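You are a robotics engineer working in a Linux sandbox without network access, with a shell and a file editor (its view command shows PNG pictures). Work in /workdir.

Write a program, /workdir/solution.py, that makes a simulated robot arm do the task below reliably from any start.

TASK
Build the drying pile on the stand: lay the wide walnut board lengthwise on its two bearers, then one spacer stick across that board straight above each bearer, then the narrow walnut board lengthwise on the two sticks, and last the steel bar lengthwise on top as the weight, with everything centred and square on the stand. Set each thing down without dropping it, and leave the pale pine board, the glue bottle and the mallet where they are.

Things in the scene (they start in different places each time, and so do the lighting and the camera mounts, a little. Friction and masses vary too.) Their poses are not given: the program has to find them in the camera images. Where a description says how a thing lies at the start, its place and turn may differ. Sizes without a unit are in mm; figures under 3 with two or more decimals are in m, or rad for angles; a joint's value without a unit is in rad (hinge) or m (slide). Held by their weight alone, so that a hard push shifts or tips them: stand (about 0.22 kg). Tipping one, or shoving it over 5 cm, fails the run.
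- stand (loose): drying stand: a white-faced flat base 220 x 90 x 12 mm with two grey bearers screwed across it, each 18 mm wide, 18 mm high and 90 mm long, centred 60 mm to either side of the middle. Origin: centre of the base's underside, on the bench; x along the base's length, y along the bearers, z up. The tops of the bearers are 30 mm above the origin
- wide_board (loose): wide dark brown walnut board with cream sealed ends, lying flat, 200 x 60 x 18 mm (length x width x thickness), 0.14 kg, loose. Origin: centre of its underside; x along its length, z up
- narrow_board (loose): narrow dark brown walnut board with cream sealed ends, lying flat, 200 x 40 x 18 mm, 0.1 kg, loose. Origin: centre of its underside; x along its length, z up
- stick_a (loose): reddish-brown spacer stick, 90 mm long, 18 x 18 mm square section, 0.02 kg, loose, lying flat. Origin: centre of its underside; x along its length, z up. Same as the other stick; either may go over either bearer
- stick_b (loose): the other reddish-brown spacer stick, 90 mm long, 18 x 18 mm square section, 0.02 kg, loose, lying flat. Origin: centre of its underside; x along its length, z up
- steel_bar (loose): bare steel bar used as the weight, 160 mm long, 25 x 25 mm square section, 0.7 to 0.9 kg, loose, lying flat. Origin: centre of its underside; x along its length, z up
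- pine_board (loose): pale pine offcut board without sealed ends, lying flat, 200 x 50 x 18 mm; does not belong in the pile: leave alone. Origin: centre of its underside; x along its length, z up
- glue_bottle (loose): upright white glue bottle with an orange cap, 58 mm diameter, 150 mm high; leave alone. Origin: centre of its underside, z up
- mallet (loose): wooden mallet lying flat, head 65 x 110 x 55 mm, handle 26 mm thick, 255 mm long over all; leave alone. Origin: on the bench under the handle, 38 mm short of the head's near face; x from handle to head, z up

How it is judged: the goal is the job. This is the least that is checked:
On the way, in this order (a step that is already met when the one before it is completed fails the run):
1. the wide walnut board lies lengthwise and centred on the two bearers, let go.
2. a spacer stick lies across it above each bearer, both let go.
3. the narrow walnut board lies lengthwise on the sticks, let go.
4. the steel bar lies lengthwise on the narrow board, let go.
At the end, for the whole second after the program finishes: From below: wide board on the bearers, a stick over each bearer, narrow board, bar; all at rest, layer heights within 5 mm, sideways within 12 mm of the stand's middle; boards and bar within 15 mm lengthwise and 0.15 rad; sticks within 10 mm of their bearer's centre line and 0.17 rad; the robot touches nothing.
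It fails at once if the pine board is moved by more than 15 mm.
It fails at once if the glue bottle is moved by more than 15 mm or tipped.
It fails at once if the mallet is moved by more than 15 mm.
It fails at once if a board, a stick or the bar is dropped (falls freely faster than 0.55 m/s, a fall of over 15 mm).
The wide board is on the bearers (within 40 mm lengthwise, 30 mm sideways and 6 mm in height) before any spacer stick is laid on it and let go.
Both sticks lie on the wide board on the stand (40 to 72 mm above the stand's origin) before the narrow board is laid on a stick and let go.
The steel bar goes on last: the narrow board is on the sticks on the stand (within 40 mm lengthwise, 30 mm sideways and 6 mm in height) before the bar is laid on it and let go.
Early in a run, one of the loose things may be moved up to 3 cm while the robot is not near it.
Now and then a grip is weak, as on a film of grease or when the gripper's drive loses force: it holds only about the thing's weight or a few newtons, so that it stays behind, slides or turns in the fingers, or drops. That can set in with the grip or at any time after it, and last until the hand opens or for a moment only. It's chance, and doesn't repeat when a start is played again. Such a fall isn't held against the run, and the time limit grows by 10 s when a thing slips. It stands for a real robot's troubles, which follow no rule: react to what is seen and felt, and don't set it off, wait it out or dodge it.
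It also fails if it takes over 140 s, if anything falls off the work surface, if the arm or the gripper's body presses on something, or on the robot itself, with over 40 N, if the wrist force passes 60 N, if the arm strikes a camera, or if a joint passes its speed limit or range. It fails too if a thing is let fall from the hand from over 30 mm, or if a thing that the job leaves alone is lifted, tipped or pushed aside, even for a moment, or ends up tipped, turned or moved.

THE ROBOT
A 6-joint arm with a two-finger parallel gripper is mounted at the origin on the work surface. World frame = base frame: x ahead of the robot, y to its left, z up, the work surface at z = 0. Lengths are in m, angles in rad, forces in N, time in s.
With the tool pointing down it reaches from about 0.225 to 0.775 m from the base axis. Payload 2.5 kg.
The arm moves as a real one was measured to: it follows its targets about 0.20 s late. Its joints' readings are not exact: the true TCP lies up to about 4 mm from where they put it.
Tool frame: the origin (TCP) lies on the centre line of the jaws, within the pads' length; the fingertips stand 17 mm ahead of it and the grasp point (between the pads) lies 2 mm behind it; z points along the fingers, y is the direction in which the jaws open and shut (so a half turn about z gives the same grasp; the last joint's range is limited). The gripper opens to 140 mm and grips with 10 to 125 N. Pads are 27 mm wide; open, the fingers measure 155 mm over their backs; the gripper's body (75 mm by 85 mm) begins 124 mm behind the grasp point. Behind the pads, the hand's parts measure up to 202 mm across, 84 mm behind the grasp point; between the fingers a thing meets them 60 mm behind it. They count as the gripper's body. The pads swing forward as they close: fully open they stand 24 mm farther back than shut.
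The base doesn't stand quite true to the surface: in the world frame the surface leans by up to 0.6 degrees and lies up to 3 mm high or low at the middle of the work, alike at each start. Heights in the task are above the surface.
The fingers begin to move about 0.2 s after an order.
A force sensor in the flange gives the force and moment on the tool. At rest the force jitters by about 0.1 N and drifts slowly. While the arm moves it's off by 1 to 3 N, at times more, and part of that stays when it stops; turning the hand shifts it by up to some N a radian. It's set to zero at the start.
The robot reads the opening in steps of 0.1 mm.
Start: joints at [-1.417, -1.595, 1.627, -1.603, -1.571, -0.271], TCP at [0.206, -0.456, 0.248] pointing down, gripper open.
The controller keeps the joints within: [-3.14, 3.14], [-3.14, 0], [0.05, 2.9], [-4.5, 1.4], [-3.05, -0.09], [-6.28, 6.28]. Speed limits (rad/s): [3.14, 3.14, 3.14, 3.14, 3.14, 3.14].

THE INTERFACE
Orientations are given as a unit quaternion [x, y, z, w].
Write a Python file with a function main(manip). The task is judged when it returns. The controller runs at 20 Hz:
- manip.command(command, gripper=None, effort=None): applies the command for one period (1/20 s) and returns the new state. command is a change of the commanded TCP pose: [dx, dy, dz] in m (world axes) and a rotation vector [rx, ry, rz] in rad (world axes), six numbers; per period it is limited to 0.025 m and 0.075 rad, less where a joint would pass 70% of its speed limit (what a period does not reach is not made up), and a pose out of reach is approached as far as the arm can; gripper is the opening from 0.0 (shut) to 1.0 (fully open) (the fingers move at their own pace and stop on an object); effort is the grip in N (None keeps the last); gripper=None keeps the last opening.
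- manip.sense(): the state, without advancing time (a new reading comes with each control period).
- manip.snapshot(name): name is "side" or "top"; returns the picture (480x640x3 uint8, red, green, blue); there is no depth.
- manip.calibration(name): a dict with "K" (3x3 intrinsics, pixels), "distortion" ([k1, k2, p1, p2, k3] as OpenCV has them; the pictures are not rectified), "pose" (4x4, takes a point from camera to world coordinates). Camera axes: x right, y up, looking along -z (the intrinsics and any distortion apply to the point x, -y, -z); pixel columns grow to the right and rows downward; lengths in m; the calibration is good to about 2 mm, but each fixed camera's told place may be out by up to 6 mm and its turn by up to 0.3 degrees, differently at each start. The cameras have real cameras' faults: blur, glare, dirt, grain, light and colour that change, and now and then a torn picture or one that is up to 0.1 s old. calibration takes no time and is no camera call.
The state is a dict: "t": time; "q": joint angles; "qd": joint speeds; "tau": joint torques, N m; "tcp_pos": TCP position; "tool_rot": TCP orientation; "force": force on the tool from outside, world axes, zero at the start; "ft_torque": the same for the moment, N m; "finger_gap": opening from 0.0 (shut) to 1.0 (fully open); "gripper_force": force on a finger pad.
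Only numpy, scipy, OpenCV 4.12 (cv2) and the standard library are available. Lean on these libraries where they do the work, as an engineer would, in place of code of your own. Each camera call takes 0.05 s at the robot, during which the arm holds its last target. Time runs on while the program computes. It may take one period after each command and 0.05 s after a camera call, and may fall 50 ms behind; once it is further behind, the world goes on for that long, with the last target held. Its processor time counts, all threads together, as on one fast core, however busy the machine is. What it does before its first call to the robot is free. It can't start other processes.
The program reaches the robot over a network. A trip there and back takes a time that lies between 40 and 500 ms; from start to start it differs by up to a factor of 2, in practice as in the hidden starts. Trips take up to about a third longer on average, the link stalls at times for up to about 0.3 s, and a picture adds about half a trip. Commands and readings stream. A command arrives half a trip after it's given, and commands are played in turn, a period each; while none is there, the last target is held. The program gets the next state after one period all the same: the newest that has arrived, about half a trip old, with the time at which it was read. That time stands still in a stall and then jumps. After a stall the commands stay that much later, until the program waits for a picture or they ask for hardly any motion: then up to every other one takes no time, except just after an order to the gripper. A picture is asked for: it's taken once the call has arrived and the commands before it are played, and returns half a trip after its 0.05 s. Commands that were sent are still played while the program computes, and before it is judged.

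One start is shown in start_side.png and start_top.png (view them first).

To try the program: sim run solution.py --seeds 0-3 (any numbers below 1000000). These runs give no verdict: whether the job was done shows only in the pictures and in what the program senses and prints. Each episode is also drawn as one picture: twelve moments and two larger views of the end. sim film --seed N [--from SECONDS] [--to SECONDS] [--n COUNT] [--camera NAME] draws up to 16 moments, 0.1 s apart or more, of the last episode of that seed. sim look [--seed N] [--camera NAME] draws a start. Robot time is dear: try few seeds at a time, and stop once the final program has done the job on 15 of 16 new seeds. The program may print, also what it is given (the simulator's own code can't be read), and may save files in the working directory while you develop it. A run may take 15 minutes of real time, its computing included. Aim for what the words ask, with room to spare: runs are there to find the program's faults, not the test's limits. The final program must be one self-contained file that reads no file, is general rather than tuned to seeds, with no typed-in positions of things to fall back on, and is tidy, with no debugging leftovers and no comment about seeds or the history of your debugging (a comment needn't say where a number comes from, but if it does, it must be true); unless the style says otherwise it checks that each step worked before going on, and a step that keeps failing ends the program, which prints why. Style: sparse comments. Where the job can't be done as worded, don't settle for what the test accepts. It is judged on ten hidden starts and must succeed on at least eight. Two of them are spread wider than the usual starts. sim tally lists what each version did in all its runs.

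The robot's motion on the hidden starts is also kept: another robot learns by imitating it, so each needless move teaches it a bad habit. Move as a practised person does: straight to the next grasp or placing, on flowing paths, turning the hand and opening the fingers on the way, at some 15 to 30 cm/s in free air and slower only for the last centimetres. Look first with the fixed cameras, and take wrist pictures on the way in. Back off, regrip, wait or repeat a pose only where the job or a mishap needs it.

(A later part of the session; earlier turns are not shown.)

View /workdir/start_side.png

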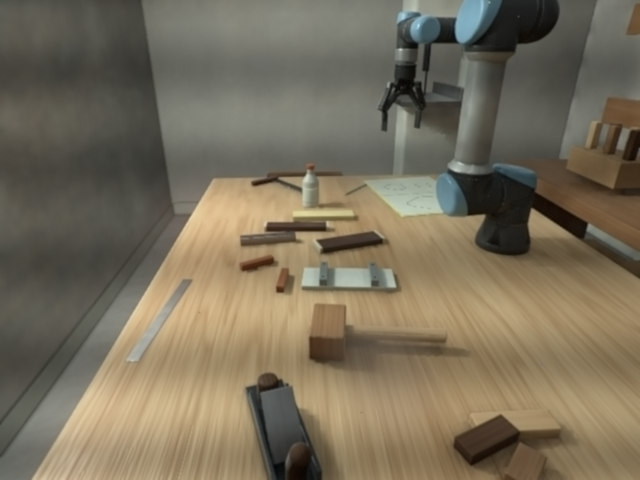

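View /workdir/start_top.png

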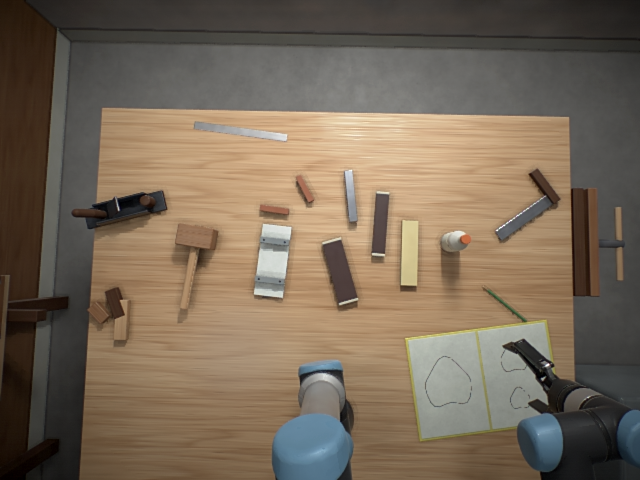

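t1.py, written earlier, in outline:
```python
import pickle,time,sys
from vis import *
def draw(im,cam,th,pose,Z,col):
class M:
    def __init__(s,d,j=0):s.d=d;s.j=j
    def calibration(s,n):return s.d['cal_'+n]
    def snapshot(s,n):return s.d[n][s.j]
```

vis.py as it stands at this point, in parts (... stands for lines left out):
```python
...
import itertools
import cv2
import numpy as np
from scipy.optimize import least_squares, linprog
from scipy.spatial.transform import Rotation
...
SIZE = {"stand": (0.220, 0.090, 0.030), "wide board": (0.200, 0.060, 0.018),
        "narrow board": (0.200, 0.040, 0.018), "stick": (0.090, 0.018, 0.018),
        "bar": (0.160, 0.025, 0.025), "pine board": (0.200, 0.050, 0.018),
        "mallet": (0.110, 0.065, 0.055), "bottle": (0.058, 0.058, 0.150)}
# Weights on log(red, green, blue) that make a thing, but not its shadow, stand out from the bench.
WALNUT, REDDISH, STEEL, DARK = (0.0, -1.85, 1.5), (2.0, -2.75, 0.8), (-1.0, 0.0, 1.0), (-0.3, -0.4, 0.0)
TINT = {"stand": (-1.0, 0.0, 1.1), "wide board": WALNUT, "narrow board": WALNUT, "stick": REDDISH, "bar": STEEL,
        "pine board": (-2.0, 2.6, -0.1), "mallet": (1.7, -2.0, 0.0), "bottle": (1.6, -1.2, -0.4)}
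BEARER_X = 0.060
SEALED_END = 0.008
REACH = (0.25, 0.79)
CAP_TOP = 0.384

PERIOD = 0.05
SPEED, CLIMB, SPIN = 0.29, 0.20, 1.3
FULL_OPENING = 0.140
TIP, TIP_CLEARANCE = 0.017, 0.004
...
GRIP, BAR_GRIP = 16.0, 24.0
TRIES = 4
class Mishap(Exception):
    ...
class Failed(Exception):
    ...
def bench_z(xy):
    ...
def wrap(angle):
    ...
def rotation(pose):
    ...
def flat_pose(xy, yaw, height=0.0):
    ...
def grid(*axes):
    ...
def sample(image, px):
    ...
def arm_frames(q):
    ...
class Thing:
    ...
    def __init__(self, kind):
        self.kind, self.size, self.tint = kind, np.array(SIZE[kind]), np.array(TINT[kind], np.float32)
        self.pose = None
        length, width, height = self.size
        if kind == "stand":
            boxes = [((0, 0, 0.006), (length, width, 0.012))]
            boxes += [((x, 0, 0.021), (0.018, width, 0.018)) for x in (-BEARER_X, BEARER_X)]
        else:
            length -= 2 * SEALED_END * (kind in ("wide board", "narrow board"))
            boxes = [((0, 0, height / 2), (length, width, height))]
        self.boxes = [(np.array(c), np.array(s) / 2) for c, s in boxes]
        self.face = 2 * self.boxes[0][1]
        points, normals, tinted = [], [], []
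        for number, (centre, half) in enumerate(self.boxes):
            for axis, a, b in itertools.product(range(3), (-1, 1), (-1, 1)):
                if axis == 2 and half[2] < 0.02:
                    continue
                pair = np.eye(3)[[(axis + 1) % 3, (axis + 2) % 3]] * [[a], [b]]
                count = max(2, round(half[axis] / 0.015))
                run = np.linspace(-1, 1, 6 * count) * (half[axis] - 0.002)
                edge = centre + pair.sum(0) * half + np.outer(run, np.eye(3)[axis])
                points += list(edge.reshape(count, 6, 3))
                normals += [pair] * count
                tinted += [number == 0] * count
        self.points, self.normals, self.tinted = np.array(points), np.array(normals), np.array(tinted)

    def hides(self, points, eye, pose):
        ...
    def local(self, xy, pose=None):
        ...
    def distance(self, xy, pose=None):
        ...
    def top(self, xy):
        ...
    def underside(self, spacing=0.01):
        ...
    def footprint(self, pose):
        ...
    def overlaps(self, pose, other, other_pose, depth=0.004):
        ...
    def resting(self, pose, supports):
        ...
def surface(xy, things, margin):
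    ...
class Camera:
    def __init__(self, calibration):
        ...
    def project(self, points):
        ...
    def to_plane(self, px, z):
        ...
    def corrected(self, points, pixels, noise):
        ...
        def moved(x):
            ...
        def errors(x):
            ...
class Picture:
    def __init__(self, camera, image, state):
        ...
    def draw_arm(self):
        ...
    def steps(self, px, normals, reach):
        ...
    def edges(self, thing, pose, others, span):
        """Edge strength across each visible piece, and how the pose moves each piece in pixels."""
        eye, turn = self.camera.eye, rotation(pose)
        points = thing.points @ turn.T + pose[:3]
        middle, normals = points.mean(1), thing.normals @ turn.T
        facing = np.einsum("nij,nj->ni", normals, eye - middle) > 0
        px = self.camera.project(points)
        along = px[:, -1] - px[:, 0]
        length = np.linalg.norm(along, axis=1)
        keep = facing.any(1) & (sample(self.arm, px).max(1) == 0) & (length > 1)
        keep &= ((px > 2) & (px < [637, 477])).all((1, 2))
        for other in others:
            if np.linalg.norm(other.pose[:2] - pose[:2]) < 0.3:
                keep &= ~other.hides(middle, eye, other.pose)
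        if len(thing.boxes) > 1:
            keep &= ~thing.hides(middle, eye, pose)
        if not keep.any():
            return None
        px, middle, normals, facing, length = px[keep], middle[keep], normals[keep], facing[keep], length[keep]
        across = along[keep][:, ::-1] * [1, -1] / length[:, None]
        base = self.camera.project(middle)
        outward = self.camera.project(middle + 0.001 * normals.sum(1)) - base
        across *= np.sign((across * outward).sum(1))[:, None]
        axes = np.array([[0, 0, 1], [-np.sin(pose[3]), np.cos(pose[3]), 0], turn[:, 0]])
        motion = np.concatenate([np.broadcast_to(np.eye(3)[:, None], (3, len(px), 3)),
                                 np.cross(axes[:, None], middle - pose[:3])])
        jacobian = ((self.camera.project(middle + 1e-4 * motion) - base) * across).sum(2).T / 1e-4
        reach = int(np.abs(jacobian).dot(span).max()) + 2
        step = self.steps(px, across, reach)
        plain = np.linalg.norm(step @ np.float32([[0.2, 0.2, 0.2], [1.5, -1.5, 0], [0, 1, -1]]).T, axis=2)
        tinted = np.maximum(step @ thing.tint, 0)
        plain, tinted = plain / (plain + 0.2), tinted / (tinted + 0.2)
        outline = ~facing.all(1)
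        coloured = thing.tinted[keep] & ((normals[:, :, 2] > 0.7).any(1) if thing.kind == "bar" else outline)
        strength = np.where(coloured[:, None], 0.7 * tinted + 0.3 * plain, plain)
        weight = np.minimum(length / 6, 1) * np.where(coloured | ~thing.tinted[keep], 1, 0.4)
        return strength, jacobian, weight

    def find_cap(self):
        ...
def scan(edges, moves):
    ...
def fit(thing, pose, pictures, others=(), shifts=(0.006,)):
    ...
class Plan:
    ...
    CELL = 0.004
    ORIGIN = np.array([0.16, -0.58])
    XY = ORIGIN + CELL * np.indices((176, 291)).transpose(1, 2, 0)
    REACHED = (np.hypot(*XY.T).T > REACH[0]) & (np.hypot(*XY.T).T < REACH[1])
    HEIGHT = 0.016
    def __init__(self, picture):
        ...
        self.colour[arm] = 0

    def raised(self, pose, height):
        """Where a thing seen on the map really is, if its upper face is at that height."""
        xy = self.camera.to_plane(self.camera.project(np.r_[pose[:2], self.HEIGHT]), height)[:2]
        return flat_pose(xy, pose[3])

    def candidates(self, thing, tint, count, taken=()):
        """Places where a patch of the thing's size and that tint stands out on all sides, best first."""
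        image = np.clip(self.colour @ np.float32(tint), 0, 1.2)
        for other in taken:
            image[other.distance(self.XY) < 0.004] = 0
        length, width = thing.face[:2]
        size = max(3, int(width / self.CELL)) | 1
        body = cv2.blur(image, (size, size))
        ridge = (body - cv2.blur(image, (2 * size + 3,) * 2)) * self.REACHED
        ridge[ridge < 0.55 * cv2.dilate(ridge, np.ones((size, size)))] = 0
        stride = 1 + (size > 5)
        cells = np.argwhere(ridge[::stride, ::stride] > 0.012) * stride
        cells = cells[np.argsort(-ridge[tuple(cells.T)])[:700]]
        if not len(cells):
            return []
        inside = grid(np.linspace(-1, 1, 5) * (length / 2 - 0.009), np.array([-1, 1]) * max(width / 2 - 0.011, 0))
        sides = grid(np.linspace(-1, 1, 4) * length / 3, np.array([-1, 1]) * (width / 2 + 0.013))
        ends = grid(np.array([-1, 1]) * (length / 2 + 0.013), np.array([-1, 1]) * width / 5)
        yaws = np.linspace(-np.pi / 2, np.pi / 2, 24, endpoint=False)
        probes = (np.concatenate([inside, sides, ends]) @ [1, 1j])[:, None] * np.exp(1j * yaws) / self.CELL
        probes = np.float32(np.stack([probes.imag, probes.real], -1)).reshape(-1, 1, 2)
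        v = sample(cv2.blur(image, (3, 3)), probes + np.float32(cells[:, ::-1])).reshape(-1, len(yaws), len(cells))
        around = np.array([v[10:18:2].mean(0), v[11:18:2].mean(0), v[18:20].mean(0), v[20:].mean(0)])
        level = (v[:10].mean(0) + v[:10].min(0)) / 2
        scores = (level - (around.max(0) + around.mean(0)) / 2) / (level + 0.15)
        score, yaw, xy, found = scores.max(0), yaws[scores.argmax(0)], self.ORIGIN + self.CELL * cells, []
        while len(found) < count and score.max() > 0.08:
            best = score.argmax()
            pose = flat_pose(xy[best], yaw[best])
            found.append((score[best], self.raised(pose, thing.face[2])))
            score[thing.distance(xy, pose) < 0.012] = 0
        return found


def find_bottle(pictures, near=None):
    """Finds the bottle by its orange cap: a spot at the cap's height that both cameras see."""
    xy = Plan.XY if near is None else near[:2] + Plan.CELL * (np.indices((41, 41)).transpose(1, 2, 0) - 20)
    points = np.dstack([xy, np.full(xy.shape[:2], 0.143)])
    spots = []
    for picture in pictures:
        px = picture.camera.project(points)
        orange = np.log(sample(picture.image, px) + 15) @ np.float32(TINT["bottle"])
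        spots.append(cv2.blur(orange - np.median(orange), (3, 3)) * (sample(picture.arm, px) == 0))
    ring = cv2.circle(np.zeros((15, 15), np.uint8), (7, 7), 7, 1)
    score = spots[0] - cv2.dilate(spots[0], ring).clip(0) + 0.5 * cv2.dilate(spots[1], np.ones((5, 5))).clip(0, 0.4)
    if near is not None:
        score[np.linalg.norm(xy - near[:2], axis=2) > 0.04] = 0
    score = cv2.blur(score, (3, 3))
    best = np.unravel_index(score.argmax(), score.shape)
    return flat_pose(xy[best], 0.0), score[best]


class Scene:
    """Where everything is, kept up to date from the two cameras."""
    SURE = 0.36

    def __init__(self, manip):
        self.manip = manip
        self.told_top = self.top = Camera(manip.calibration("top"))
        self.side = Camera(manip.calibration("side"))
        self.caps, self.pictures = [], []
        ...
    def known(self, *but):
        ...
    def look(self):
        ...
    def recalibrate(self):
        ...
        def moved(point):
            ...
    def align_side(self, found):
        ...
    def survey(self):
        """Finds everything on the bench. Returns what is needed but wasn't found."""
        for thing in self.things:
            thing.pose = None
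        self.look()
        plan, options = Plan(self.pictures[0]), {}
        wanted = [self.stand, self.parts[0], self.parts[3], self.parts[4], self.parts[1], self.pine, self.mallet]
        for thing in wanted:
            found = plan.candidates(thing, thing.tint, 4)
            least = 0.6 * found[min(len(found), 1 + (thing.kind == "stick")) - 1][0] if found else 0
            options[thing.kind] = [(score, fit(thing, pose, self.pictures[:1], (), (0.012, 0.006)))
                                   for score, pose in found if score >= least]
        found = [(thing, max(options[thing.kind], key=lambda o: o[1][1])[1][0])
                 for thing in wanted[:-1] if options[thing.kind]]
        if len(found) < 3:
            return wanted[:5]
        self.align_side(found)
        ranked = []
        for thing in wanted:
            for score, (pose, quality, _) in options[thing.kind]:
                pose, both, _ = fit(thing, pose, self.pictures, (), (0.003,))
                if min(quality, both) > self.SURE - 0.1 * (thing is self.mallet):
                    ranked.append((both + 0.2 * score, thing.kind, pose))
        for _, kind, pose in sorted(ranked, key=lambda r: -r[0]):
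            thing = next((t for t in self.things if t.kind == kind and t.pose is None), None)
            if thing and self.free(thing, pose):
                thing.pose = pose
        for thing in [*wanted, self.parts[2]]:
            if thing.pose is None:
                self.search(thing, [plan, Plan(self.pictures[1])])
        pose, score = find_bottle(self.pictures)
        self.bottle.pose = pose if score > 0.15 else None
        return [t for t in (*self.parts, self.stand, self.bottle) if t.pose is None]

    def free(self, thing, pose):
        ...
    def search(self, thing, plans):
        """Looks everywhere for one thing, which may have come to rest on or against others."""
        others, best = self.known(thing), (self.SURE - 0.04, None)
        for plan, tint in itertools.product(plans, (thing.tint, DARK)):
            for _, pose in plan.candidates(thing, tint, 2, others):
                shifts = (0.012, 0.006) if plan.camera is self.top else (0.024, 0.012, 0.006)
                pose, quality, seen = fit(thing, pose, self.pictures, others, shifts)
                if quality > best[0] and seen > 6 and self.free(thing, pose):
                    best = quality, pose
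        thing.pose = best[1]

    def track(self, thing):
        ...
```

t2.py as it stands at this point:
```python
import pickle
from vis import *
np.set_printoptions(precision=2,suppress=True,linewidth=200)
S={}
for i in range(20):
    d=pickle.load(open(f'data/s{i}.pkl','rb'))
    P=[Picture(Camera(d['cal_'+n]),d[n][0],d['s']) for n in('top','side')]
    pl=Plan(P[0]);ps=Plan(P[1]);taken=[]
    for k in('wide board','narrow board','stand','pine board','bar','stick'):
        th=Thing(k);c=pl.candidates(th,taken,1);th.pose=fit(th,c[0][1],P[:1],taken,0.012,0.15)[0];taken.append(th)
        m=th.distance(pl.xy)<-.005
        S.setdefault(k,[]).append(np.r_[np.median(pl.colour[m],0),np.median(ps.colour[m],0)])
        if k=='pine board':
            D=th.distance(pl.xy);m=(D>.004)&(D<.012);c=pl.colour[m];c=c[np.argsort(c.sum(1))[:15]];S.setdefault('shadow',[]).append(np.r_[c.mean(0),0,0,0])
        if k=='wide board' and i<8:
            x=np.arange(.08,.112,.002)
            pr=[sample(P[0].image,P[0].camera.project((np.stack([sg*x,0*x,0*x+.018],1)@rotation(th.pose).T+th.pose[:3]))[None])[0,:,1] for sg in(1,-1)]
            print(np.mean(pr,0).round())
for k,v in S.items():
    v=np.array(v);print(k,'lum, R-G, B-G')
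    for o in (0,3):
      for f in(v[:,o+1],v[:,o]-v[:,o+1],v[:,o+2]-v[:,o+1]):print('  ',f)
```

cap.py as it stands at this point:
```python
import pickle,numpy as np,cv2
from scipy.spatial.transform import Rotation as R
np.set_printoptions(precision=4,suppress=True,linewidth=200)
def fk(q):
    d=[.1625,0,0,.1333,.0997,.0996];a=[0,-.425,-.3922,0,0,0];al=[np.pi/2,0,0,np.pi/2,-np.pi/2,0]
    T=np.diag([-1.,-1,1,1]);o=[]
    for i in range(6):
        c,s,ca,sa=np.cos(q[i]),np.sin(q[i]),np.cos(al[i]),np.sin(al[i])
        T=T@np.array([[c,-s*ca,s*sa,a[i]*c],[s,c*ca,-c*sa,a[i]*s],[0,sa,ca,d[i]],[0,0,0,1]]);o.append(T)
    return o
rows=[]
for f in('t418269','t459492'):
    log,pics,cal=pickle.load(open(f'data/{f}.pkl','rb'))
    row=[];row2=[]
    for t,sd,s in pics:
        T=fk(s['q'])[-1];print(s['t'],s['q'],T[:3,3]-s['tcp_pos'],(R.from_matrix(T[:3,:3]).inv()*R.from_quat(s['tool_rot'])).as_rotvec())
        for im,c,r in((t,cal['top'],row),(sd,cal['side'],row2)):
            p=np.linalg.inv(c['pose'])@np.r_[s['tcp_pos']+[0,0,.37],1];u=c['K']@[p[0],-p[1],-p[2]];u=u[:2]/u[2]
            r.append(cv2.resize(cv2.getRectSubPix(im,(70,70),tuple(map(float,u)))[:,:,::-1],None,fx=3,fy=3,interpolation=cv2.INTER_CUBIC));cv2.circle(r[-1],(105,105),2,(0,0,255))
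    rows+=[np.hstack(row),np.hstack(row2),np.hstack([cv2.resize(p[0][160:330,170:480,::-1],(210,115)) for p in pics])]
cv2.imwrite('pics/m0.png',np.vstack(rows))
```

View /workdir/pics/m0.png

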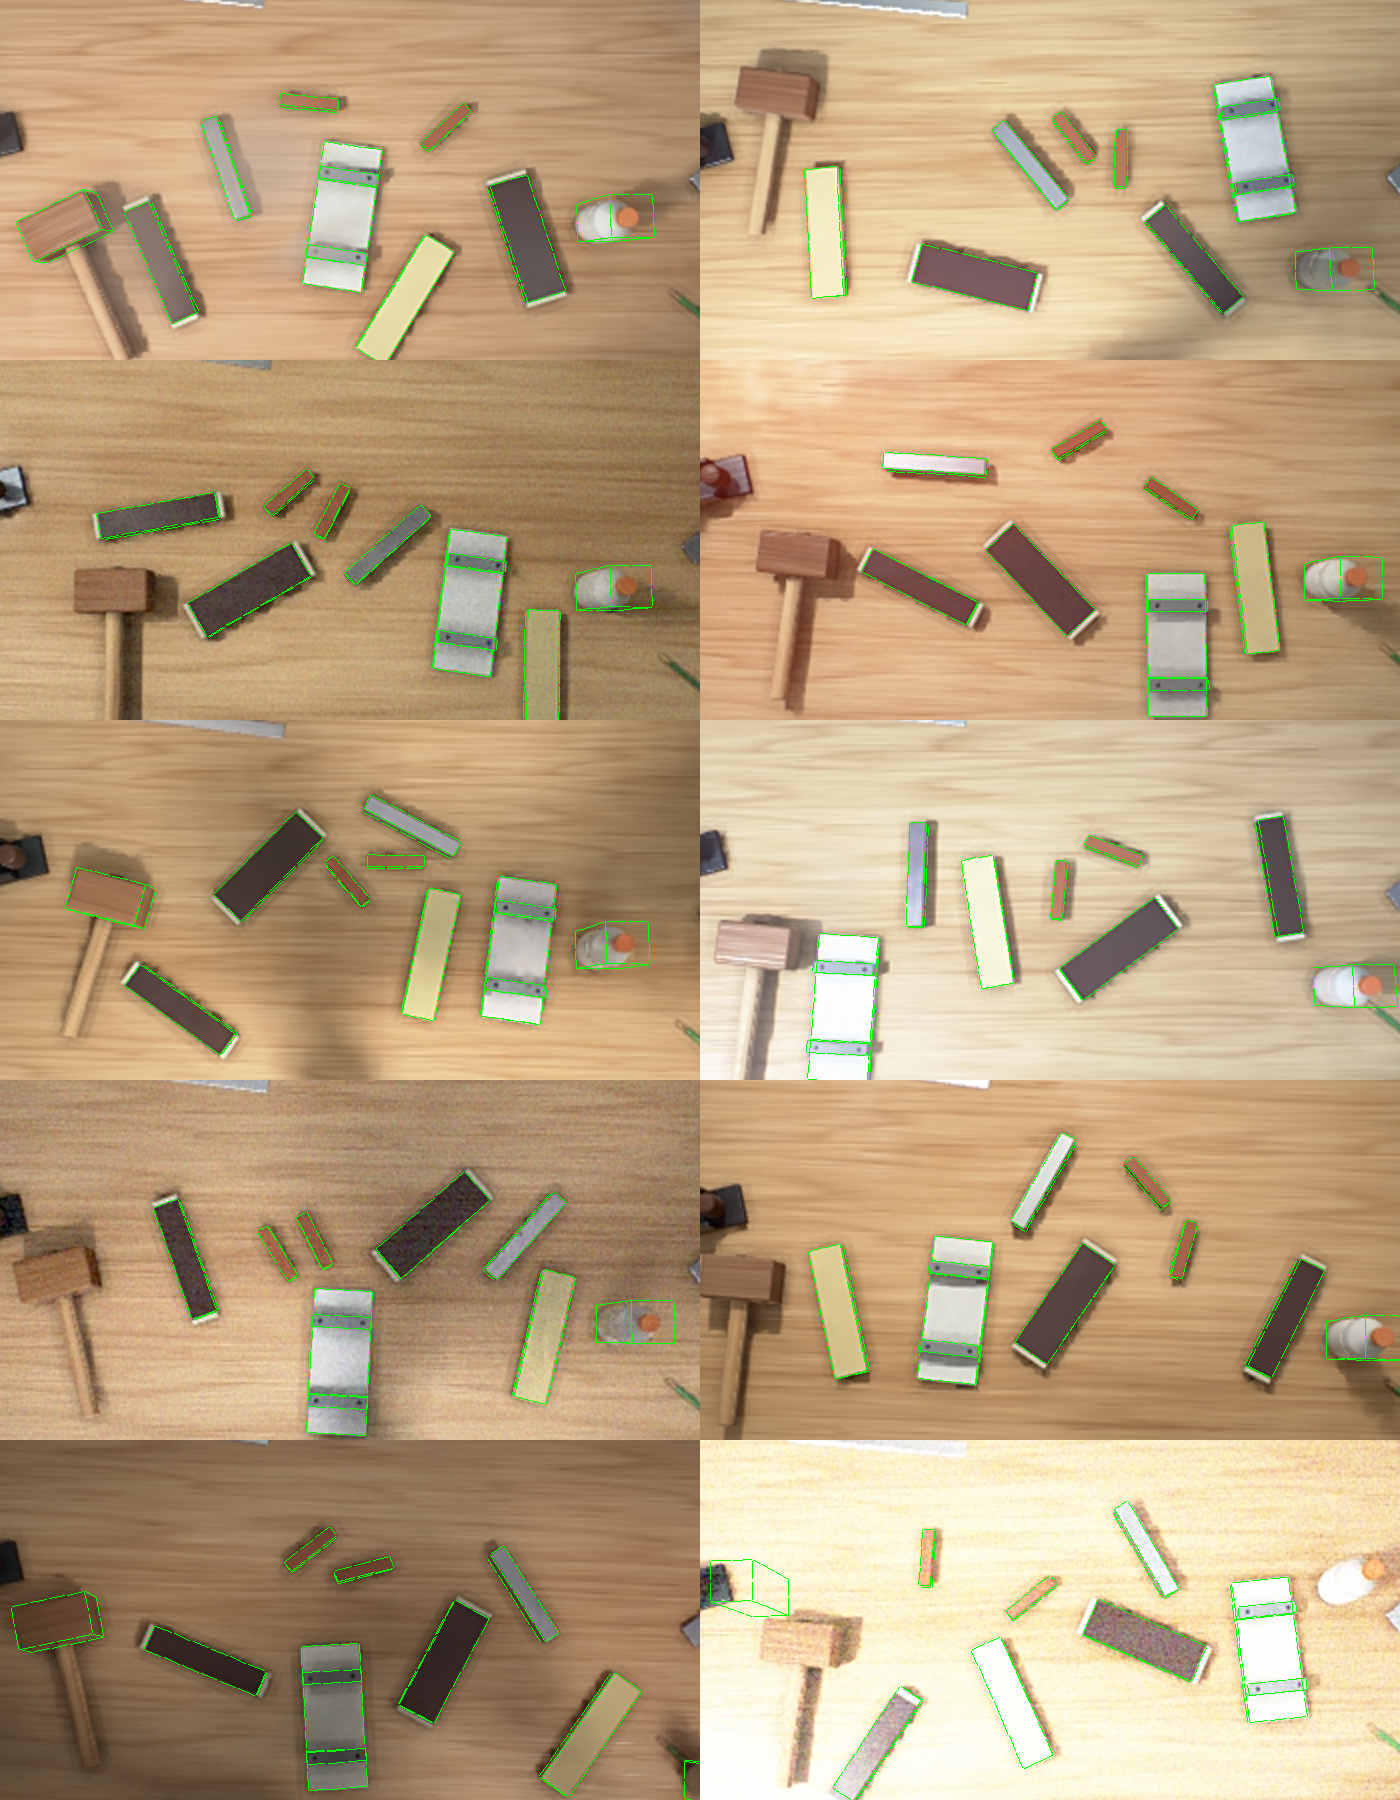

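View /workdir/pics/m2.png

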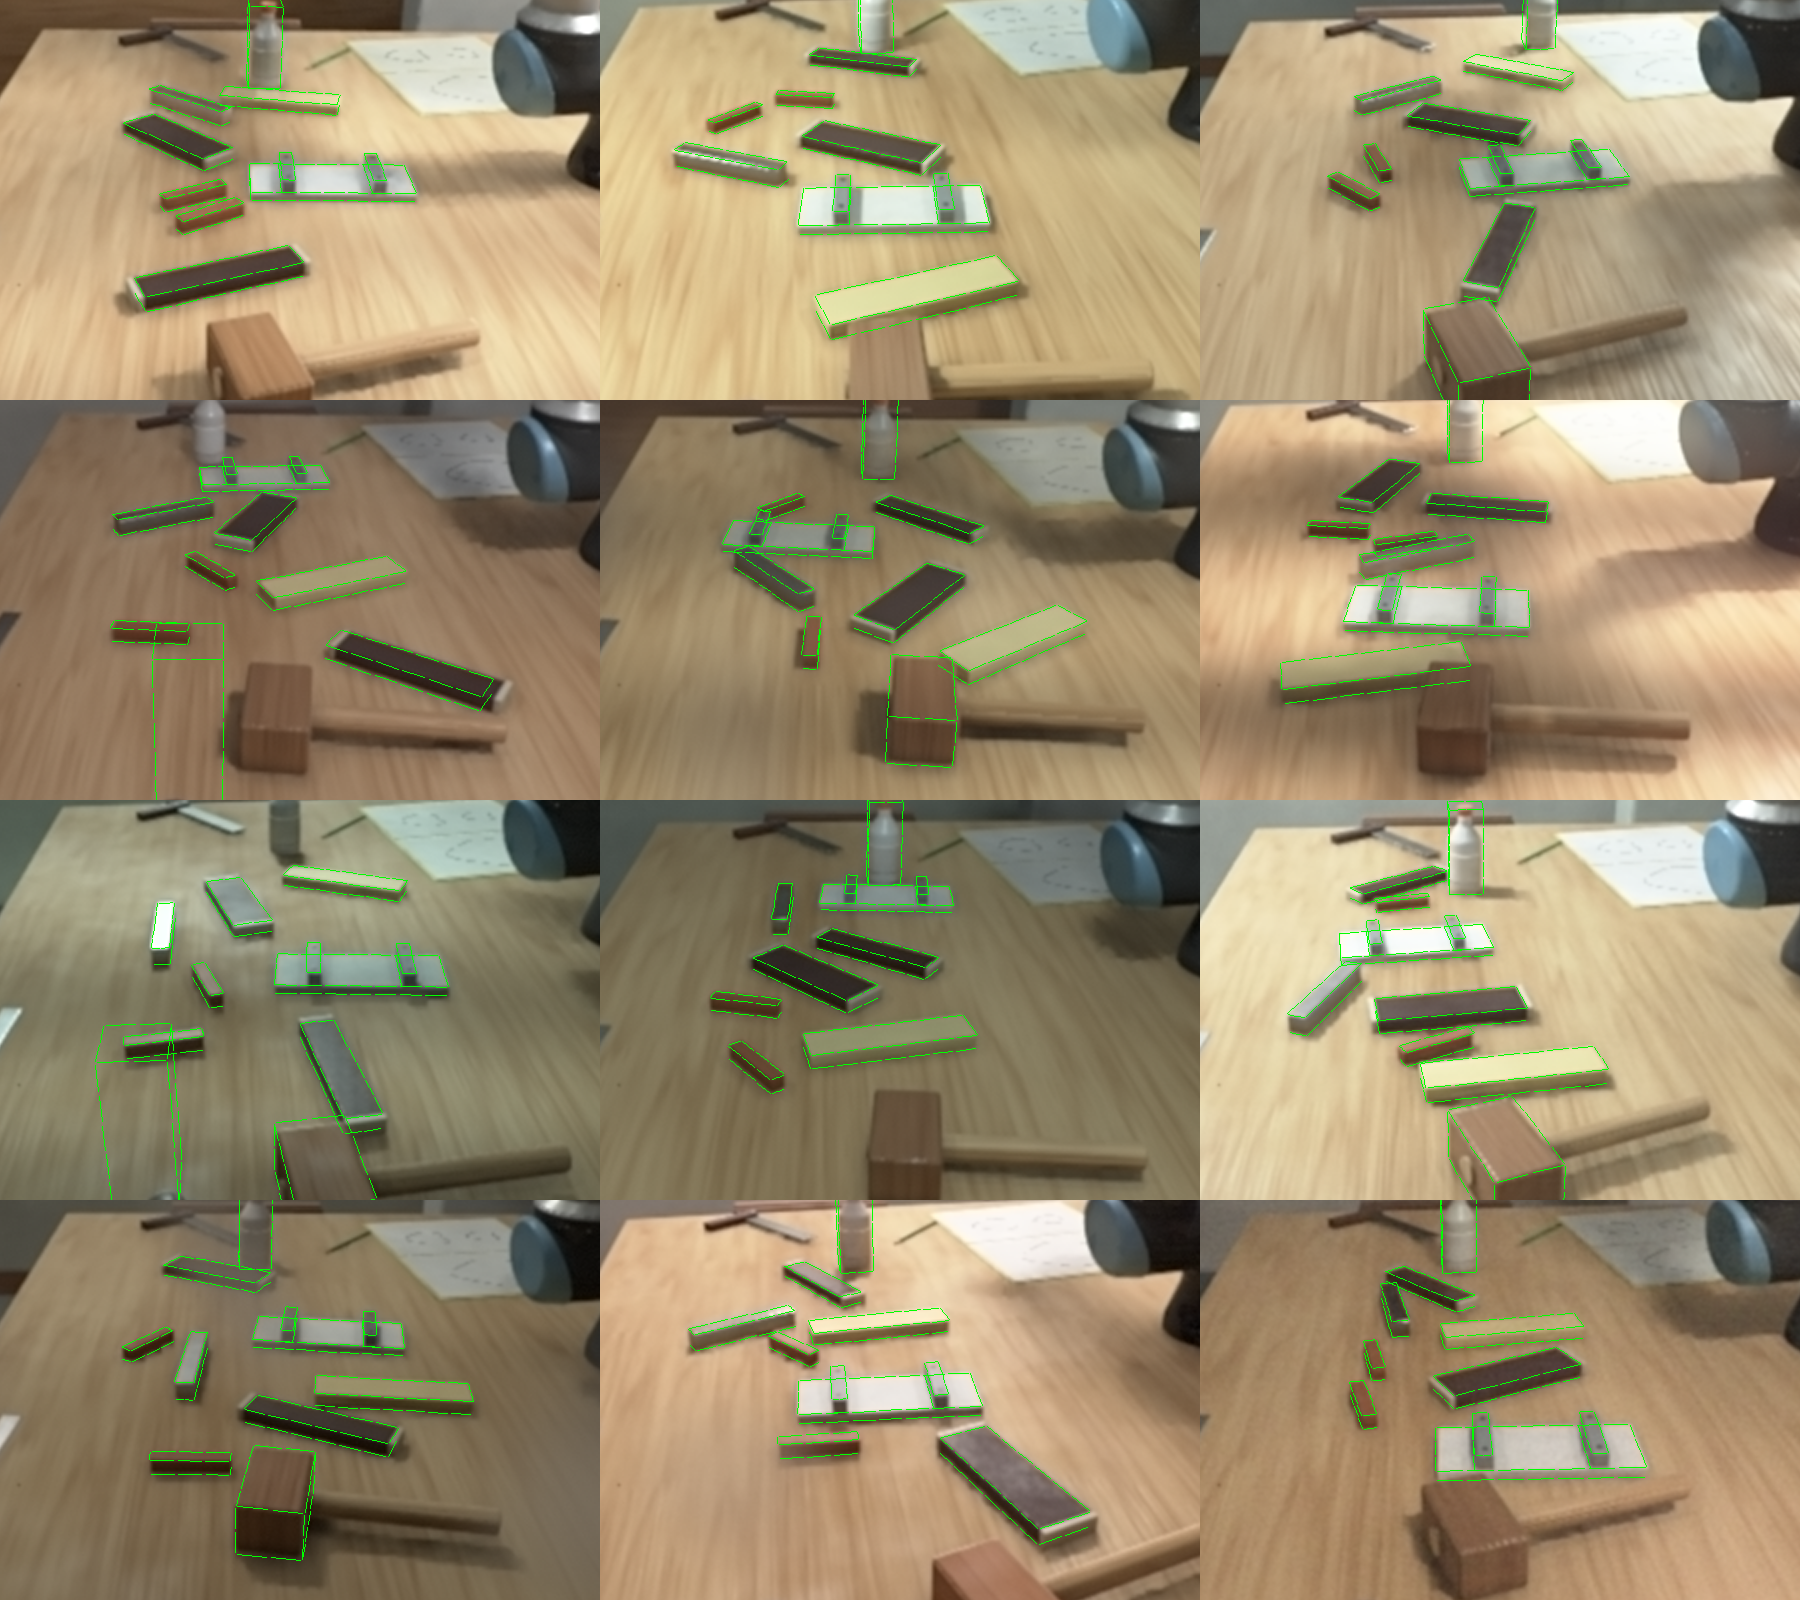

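```bash
cd /workdir; python3 - <<'E'
s=open('vis.py').read()
a=s.index('def find_bottle');b=s.index('class Scene')
s=s[:a]+'''def find_bottle(pictures, near=None):
    """Finds the bottle as an orange spot over a white body, both seen by both cameras: pose, score."""
    xy = Plan.XY if near is None else near[:2] + Plan.CELL * (np.indices((41, 41)).transpose(1, 2, 0) - 20)

    def cue(picture, height, tint):
        px = picture.camera.project(np.dstack([xy, np.full(xy.shape[:2], height)]))
        value = np.log(sample(picture.image, px) + 15) @ np.float32(tint)
        return cv2.blur(value - np.median(value[::3, ::3]), (3, 3)) * (sample(picture.arm, px) == 0)
    top, side = pictures
    cap = cue(top, 0.143, TINT["bottle"])
    ring = cv2.circle(np.zeros((15, 15), np.uint8), (7, 7), 7, 1)
    cues = [cap - cv2.dilate(cap, ring).clip(0), cue(side, 0.138, TINT["bottle"]) - cue(side, 0.095, TINT["bottle"]),
            cue(top, 0.040, STEEL), cue(side, 0.040, STEEL)]
    cues = [np.maximum(c, 0.01) / (np.maximum(c, 0.01) + 0.15) for c in cues]
    score = cv2.blur(cues[0] * cues[1] * (cues[2] + cues[3]) / 2, (3, 3)) ** (1 / 3)
    if near is not None:
        score[np.linalg.norm(xy - near[:2], axis=2) > 0.04] = 0
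    best = np.unravel_index(score.argmax(), score.shape)
    return flat_pose(xy[best], 0.0), score[best]


'''+s[b:]
s=s.replace("tinted = np.maximum(step @ thing.tint, 0)","tinted = np.maximum(step @ thing.tint, thing.dark * step @ np.float32(DARK)).clip(0)")
s=s.replace("        self.pose = None\n        length","        self.dark = 0.6 if TINT[kind] == WALNUT else 0.0\n        self.pose = None\n        length")
s=s.replace("fit(thing, pose, self.pictures, (), (0.003,))","fit(thing, pose, self.pictures, (), (0.012, 0.004))")
s=s.replace('"mallet": (1.7, -2.0, 0.0)','"mallet": (1.0, -1.6, 0.1)')
open('vis.py','w').write(s)
E
cat > t2.py <<'E'
from t1 import *
np.set_printoptions(precision=2,suppress=True,linewidth=200)
for i in range(20):
    d=pickle.load(open(f'data/s{i}.pkl','rb'))
    S=Scene(M(d));S.survey();pl=Plan(S.pictures[0])
    p,sc=find_bottle(S.pictures)
    print(i,p[:2],round(sc,2),[(round(float(s),2),p[[0,1,3]],np.round(fit(S.mallet,p,S.pictures,(),(.02,.012,.006))[1],2).item()) for s,p in pl.candidates(S.mallet,S.mallet.tint,3,S.known(S.mallet))])
E
OMP_NUM_THREADS=1 python3 t2.py
```

```text
0 [ 0.51 -0.36] 0.73 [(0.25, array([0.34, 0.35, 0.65]), 0.12), (0.21, array([ 0.52,  0.39, -0.39]), 0.16), (0.18, array([ 0.41, -0.13, -0.52]), 0.17)]
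1 [ 0.43 -0.38] 0.72 [(0.31, array([0.55, 0.47, 0.  ]), 0.17), (0.28, array([0.61, 0.02, 0.65]), 0.22), (0.28, array([ 0.56,  0.42, -0.26]), 0.15)]
2 [ 0.51 -0.37] 0.74 [(0.29, array([ 0.48,  0.34, -0.79]), 0.17), (0.27, array([0.32, 0.35, 0.52]), 0.11), (0.25, array([ 0.49, -0.43,  1.18]), 0.15)]
3 [ 0.5  -0.38] 0.74 [(0.42, array([0.66, 0.18, 1.44]), 0.2), (0.39, array([0.39, 0.42, 0.39]), 0.11), (0.39, array([0.63, 0.24, 1.44]), 0.19)]
4 [ 0.51 -0.34] 0.74 [(0.27, array([0.59, 0.4 , 1.31]), 0.27), (0.26, array([ 0.46, -0.13, -0.13]), 0.19), (0.24, array([ 0.69, -0.06,  1.05]), 0.15)]
5 [ 0.43 -0.42] 0.73 [(0.29, array([ 0.39,  0.45, -0.65]), 0.1), (0.29, array([ 0.64,  0.21, -0.13]), 0.16), (0.28, array([0.52, 0.42, 1.31]), 0.21)]
6 [ 0.48 -0.4 ] 0.71 [(0.29, array([0.56, 0.42, 0.39]), 0.18), (0.19, array([0.4 , 0.41, 0.52]), 0.12), (0.17, array([ 0.56, -0.25, -0.79]), 0.18)]
7 [ 0.46 -0.41] 0.72 [(0.46, array([0.5 , 0.47, 0.13]), 0.24), (0.23, array([ 0.68,  0.01, -0.39]), 0.2), (0.22, array([ 0.34,  0.47, -0.13]), 0.11)]
8 [ 0.34 -0.55] 0.61 [(0.33, array([ 0.39, -0.49,  0.65]), 0.2), (0.25, array([ 0.56,  0.45, -1.18]), 0.27), (0.23, array([ 0.41, -0.28, -0.52]), 0.13)]
9 [ 0.63 -0.44] 0.42 [(0.32, array([0.41, 0.4 , 0.39]), 0.19), (0.28, array([0.57, 0.37, 1.31]), 0.26), (0.28, array([ 0.66, -0.14,  0.65]), 0.18)]
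10 [ 0.49 -0.39] 0.72 [(0.28, array([0.44, 0.2 , 0.65]), 0.14), (0.25, array([ 0.33,  0.38, -0.79]), 0.12), (0.22, array([0.52, 0.35, 1.05]), 0.32)]
11 [ 0.46 -0.38] 0.52 [(0.2, array([ 0.52,  0.36, -1.18]), 0.13), (0.2, array([0.54, 0.03, 0.26]), 0.18), (0.16, array([ 0.24,  0.1 , -1.18]), 0.09)]
12 [ 0.48 -0.39] 0.45 [(0.28, array([ 0.45, -0.34,  0.92]), 0.14), (0.26, array([ 0.46, -0.17, -0.52]), 0.14), (0.25, array([ 0.51,  0.51, -1.44]), 0.37)]
13 [ 0.48 -0.37] 0.74 [(0.2, array([ 0.49, -0.43,  0.79]), 0.14), (0.17, array([ 0.51,  0.35, -1.57]), 0.18), (0.16, array([0.39, 0.42, 0.39]), 0.09)]
14 [ 0.51 -0.34] 0.69 [(0.25, array([0.67, 0.13, 1.05]), 0.19), (0.24, array([ 0.45, -0.3 , -0.26]), 0.14), (0.22, array([0.7 , 0.07, 1.18]), 0.17)]
15 [ 0.54 -0.41] 0.66 [(0.24, array([ 0.51, -0.35,  0.39]), 0.1), (0.21, array([0.38, 0.4 , 0.  ]), 0.11), (0.2, array([0.54, 0.37, 1.31]), 0.33)]
16 [ 0.49 -0.37] 0.53 [(0.22, array([ 0.46,  0.52, -1.31]), 0.35), (0.21, array([ 0.63, -0.07,  0.52]), 0.19), (0.2, array([ 0.25, -0.2 , -0.92]), 0.09)]
17 [ 0.52 -0.35] 0.75 [(0.3, array([ 0.54,  0.4 , -0.52]), 0.17), (0.28, array([0.4 , 0.38, 0.65]), 0.14), (0.22, array([ 0.55, -0.42, -1.18]), 0.17)]
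18 [ 0.55 -0.41] 0.61 [(0.26, array([ 0.59,  0.41, -1.57]), 0.14), (0.24, array([ 0.54, -0.03, -0.13]), 0.18), (0.23, array([ 0.67,  0.14, -1.44]), 0.19)]
19 [ 0.5 -0.4] 0.42 [(0.31, array([0.42, 0.39, 0.  ]), 0.15), (0.25, array([ 0.71,  0.14, -0.26]), 0.16), (0.22, array([0.42, 0.44, 0.13]), 0.15)]
```

```bash
cd /workdir; python3 - <<'E'
s=open('vis.py').read()
s=s.replace('''        image = np.clip(self.colour @ np.float32(tint), 0, 1.2)
        for other in taken:
            image[other.distance(self.XY) < 0.004] = 0
''','''        image = self.tinted(tint, taken)
''')
s=s.replace('''    def candidates(self''','''    def tinted(self, tint, taken):
        image = np.clip(self.colour @ np.float32(tint), 0, 1.2)
        for thing in taken:
            low, high = (np.maximum((thing.pose[:2] + d - self.ORIGIN) / self.CELL, 0).astype(int) for d in (-0.13, 0.13))
            window = np.s_[low[0]:high[0], low[1]:high[1]]
            image[window][thing.distance(self.XY[window]) < 0.004] = 0
        return image

    def blobs(self, thing, taken):
        """The two broadest patches of the thing's tint."""
        image = self.tinted(thing.tint, taken).clip(0, 0.3)
        score, found = (cv2.blur(image, (17, 17)) - cv2.blur(image, (41, 41))) * self.REACHED, []
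        for _ in range(2):
            best = cv2.minMaxLoc(score)[3]
            found.append(self.raised(flat_pose(self.XY[best[::-1]], 0.0), 0.7 * thing.size[2]))
            cv2.circle(score, best, 18, 0, -1)
        return found

    def candidates(self''')
s=s.replace('"mallet": (1.0, -1.6, 0.1)','"mallet": (1.6, -2.4, 0.6)')
s=s.replace(", self.pine, self.mallet]\n        for thing in wanted",", self.pine]\n        for thing in wanted").replace("for thing in wanted[:-1] if","for thing in wanted if")
s=s.replace(" - 0.1 * (thing is self.mallet)","")
s=s.replace('''        pose, score = find_bottle(self.pictures)
        self.bottle.pose = pose if score > 0.15 else None
''','''        fits = [fit(self.mallet, pose + [0, 0, 0, yaw, 0, 0], self.pictures, (), (0.016, 0.016, 0.008))
                for pose in plan.blobs(self.mallet, self.known()) for yaw in np.arange(4) * np.pi / 4]
        self.mallet.pose = max(fits, key=lambda f: f[1] * self.free(self.mallet, f[0]))[0]
        self.bottle.pose = find_bottle(self.pictures)[0]
''').replace("(*self.parts, self.stand, self.bottle) if","(*self.parts, self.stand) if").replace("(self.SURE - 0.04, None)","(0.8 * self.SURE, None)")
open('vis.py','w').write(s)
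E
OMP_NUM_THREADS=1 python3 t1.py
cat > t3.py <<'E'
from t1 import *
import vis
from scipy.optimize import minimize
np.set_printoptions(precision=4,suppress=True,linewidth=200)
PP=[]
for f in('t418269','t459492'):
    log,pics,cal=pickle.load(open(f'data/{f}.pkl','rb'));cam=Camera(cal['top'])
    PP.append([Picture(cam,t,s) for t,_,s in pics[1:]])
def cost(x):
    vis.CP[:]=x/1000;c=0
    for p in sum(PP,[]):
        p.dbg=(0,0,1);p.find_cap();c+=p.dbg[2]+.3*abs(p.dbg[1])
    return c/14
x=np.array(CP)*1000;print(cost(x));r=minimize(cost,x,method='Nelder-Mead',options=dict(maxfev=400));print(r.x,cost(r.x))
for P in PP:
    C=[p.find_cap() for p in P];cam=P[0].camera
    c2=cam.corrected([c[0] for c in C],np.array([c[1] for c in C]),.7)
    for p,c in zip(P,C):print(p.dbg[:3],c[0],(cam.to_plane(c[1],c[0][2])-c[0])*1000,(c2.to_plane(c[1],c[0][2])-c[0])*1000)
    print(c2.eye-cam.eye,cv2.Rodrigues(c2.turn@cam.turn.T)[0].ravel())
E
python3 t3.py
```

View /workdir/pics/m1.png

```text
0 0.58 [] [ 0  0  0  1  0  0  0 36  0] 54/45 53/42 45/34 37/37 42/28 43/33 66/30 19/6 0.72827405
1 0.37 [] [  0   0   0   0   0   0   0 372   0] 59/44 55/37 54/29 58/46 59/25 50/36 57/29 10/6 0.7194467
2 0.32 [] [0 1 0 1 0 1 0 1 0] 58/47 54/41 53/41 58/45 60/19 51/35 55/18 44/28 0.7443038
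3 0.34 [] [0 0 0 1 0 0 0 0 0] 63/49 60/43 57/38 61/47 61/27 45/32 59/22 39/27 0.74037063
4 0.4 [] [0 0 0 1 0 1 0 0 0] 58/44 55/43 52/39 58/42 58/22 48/32 62/31 31/24 0.73939574
5 0.73 [] [0 0 0 0 0 0 0 0 0] 60/46 58/46 57/44 57/49 52/25 39/28 57/28 28/29 0.7303432
6 0.39 [] [0 1 1 0 0 0 0 0 4] 59/46 55/38 54/36 60/50 60/14 45/31 55/25 35/30 0.7113571
7 0.38 [] [0 0 0 0 0 0 0 0 0] 58/46 56/42 54/43 59/46 62/28 54/32 58/33 29/13 0.7224458
8 0.48 [] [0 0 0 0 0 0 0 0 4] 59/46 53/39 51/33 62/38 59/21 50/31 56/21 28/22 0.6143458
9 0.77 [] [  1   0   1   0   0   0   0 568   4] 54/38 49/40 46/41 39/48 51/26 40/31 46/29 22/10 0.41981265
10 0.42 [] [1 1 1 0 1 1 0 4 0] 57/40 52/34 51/35 61/47 60/20 50/33 61/24 37/27 0.7238093
11 1.01 [] [0 1 0 0 1 0 0 0 0] 49/37 49/41 47/31 35/41 45/21 37/32 50/24 27/24 0.52000636
12 0.36 [] [0 0 0 0 0 0 0 0 0] 58/34 50/33 53/27 59/36 57/29 44/29 66/30 40/31 0.45177656
13 0.35 [] [ 0  1  1  0  0  0  0 64  0] 56/47 53/40 50/39 57/49 59/30 49/34 59/28 16/18 0.73510295
14 0.39 [] [1 0 0 0 0 0 0 0 0] 55/49 53/38 50/37 49/48 52/29 49/32 60/30 31/23 0.6931325
15 0.38 [] [0 1 0 0 0 0 0 4 0] 49/26 56/42 50/38 57/49 60/36 49/30 60/31 36/29 0.6623834
16 0.4 [] [0 1 2 1 0 0 0 0 4] 61/43 56/39 56/29 57/42 58/27 51/30 65/29 40/31 0.52625436
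17 0.34 [] [1 0 0 0 0 0 0 0 0] 55/43 56/39 57/36 62/44 58/26 47/32 61/27 34/24 0.75482273
18 0.37 [] [ 0  0  0  0  0  0  0 39  0] 53/42 56/41 50/38 55/39 55/15 44/33 62/33 22/10 0.6056224
19 0.35 [] [0 0 0 0 0 0 0 0 0] 57/46 51/42 45/44 57/40 58/30 50/29 65/31 20/19 0.4205116
0.49190373107735536
[30.0122 35.3769 38.0916 36.8577 17.936 ] 0.3587850845920322
(np.int64(46), np.float64(0.25520833333333304), np.float64(0.3444203945165185)) [ 0.2999 -0.2003  0.5841] [-4.356  -0.5364  0.    ] [-0.7321 -1.2412  0.    ]
(np.int64(47), np.float64(0.11979166666666659), np.float64(0.24296058031537124)) [ 0.3   -0.2    0.584] [-3.8748  1.4908  0.    ] [-0.246   0.7953  0.    ]
(np.int64(47), np.float64(0.12499999999999992), np.float64(0.2662360366018722)) [ 0.3   -0.2    0.584] [-3.8429  1.4902  0.    ] [-0.214   0.7947  0.    ]
(np.int64(46), np.float64(-0.06249999999999997), np.float64(0.3806066904163716)) [ 0.31   -0.25    0.4052] [-2.9204  1.1085  0.    ] [0.8072 0.5873 0.    ]
(np.int64(47), np.float64(-0.09375), np.float64(0.2847215182064425)) [0.3    0.19   0.4123] [-4.472  -4.3253  0.    ] [-0.3795 -3.2995  0.    ]
(np.int64(45), np.float64(-0.6614583333333329), np.float64(0.32695076787476257)) [0.72   0.2    0.4024] [-5.6396 -0.9344  0.    ] [ 0.0297 -0.3042  0.    ]
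(np.int64(46), np.float64(-0.7135416666666662), np.float64(0.2683263723508983)) [ 0.7    -0.27    0.4039] [-3.6086  1.4791  0.    ] [1.3983 0.5071 0.    ]
[ 0.0045 -0.0002  0.0028] [ 0.0007  0.0001 -0.001 ]
(np.int64(48), np.float64(0.1562499999999999), np.float64(0.1931160051438737)) [ 0.2999 -0.2002  0.584 ] [-6.5912  7.0965  0.    ] [-0.287  -0.4512  0.    ]
(np.int64(48), np.float64(0.11979166666666657), np.float64(0.23167194998654042)) [ 0.3   -0.2    0.584] [-6.3712  8.1289  0.    ] [-0.0641  0.5895  0.    ]
(np.int64(48), np.float64(0.10937499999999993), np.float64(0.207173443457872)) [ 0.3   -0.2    0.584] [-6.3682  8.2122  0.    ] [-0.0611  0.6735  0.    ]
(np.int64(48), np.float64(-0.12499999999999994), np.float64(0.22152767015220529)) [ 0.31   -0.25    0.4052] [-6.768  8.506  0.   ] [0.0987 0.7177 0.    ]
(np.int64(42), np.float64(-0.3077923379720472), np.float64(0.3524442053032435)) [0.3    0.19   0.4036] [-8.2952  3.9972 -0.    ] [-1.1737 -1.724  -0.    ]
(np.int64(45), np.float64(-0.4322916666666664), np.float64(0.349815195011178)) [0.72   0.2    0.4024] [-8.8605  5.4987  0.    ] [ 0.2014 -0.173   0.    ]
(np.int64(48), np.float64(-0.5416666666666664), np.float64(0.2059951535596883)) [ 0.7    -0.27    0.4039] [-8.3728  8.4509  0.    ] [0.6727 0.1586 0.    ]
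[ 0.0064 -0.005   0.0037] [-0.0017 -0.0017 -0.0003]
```

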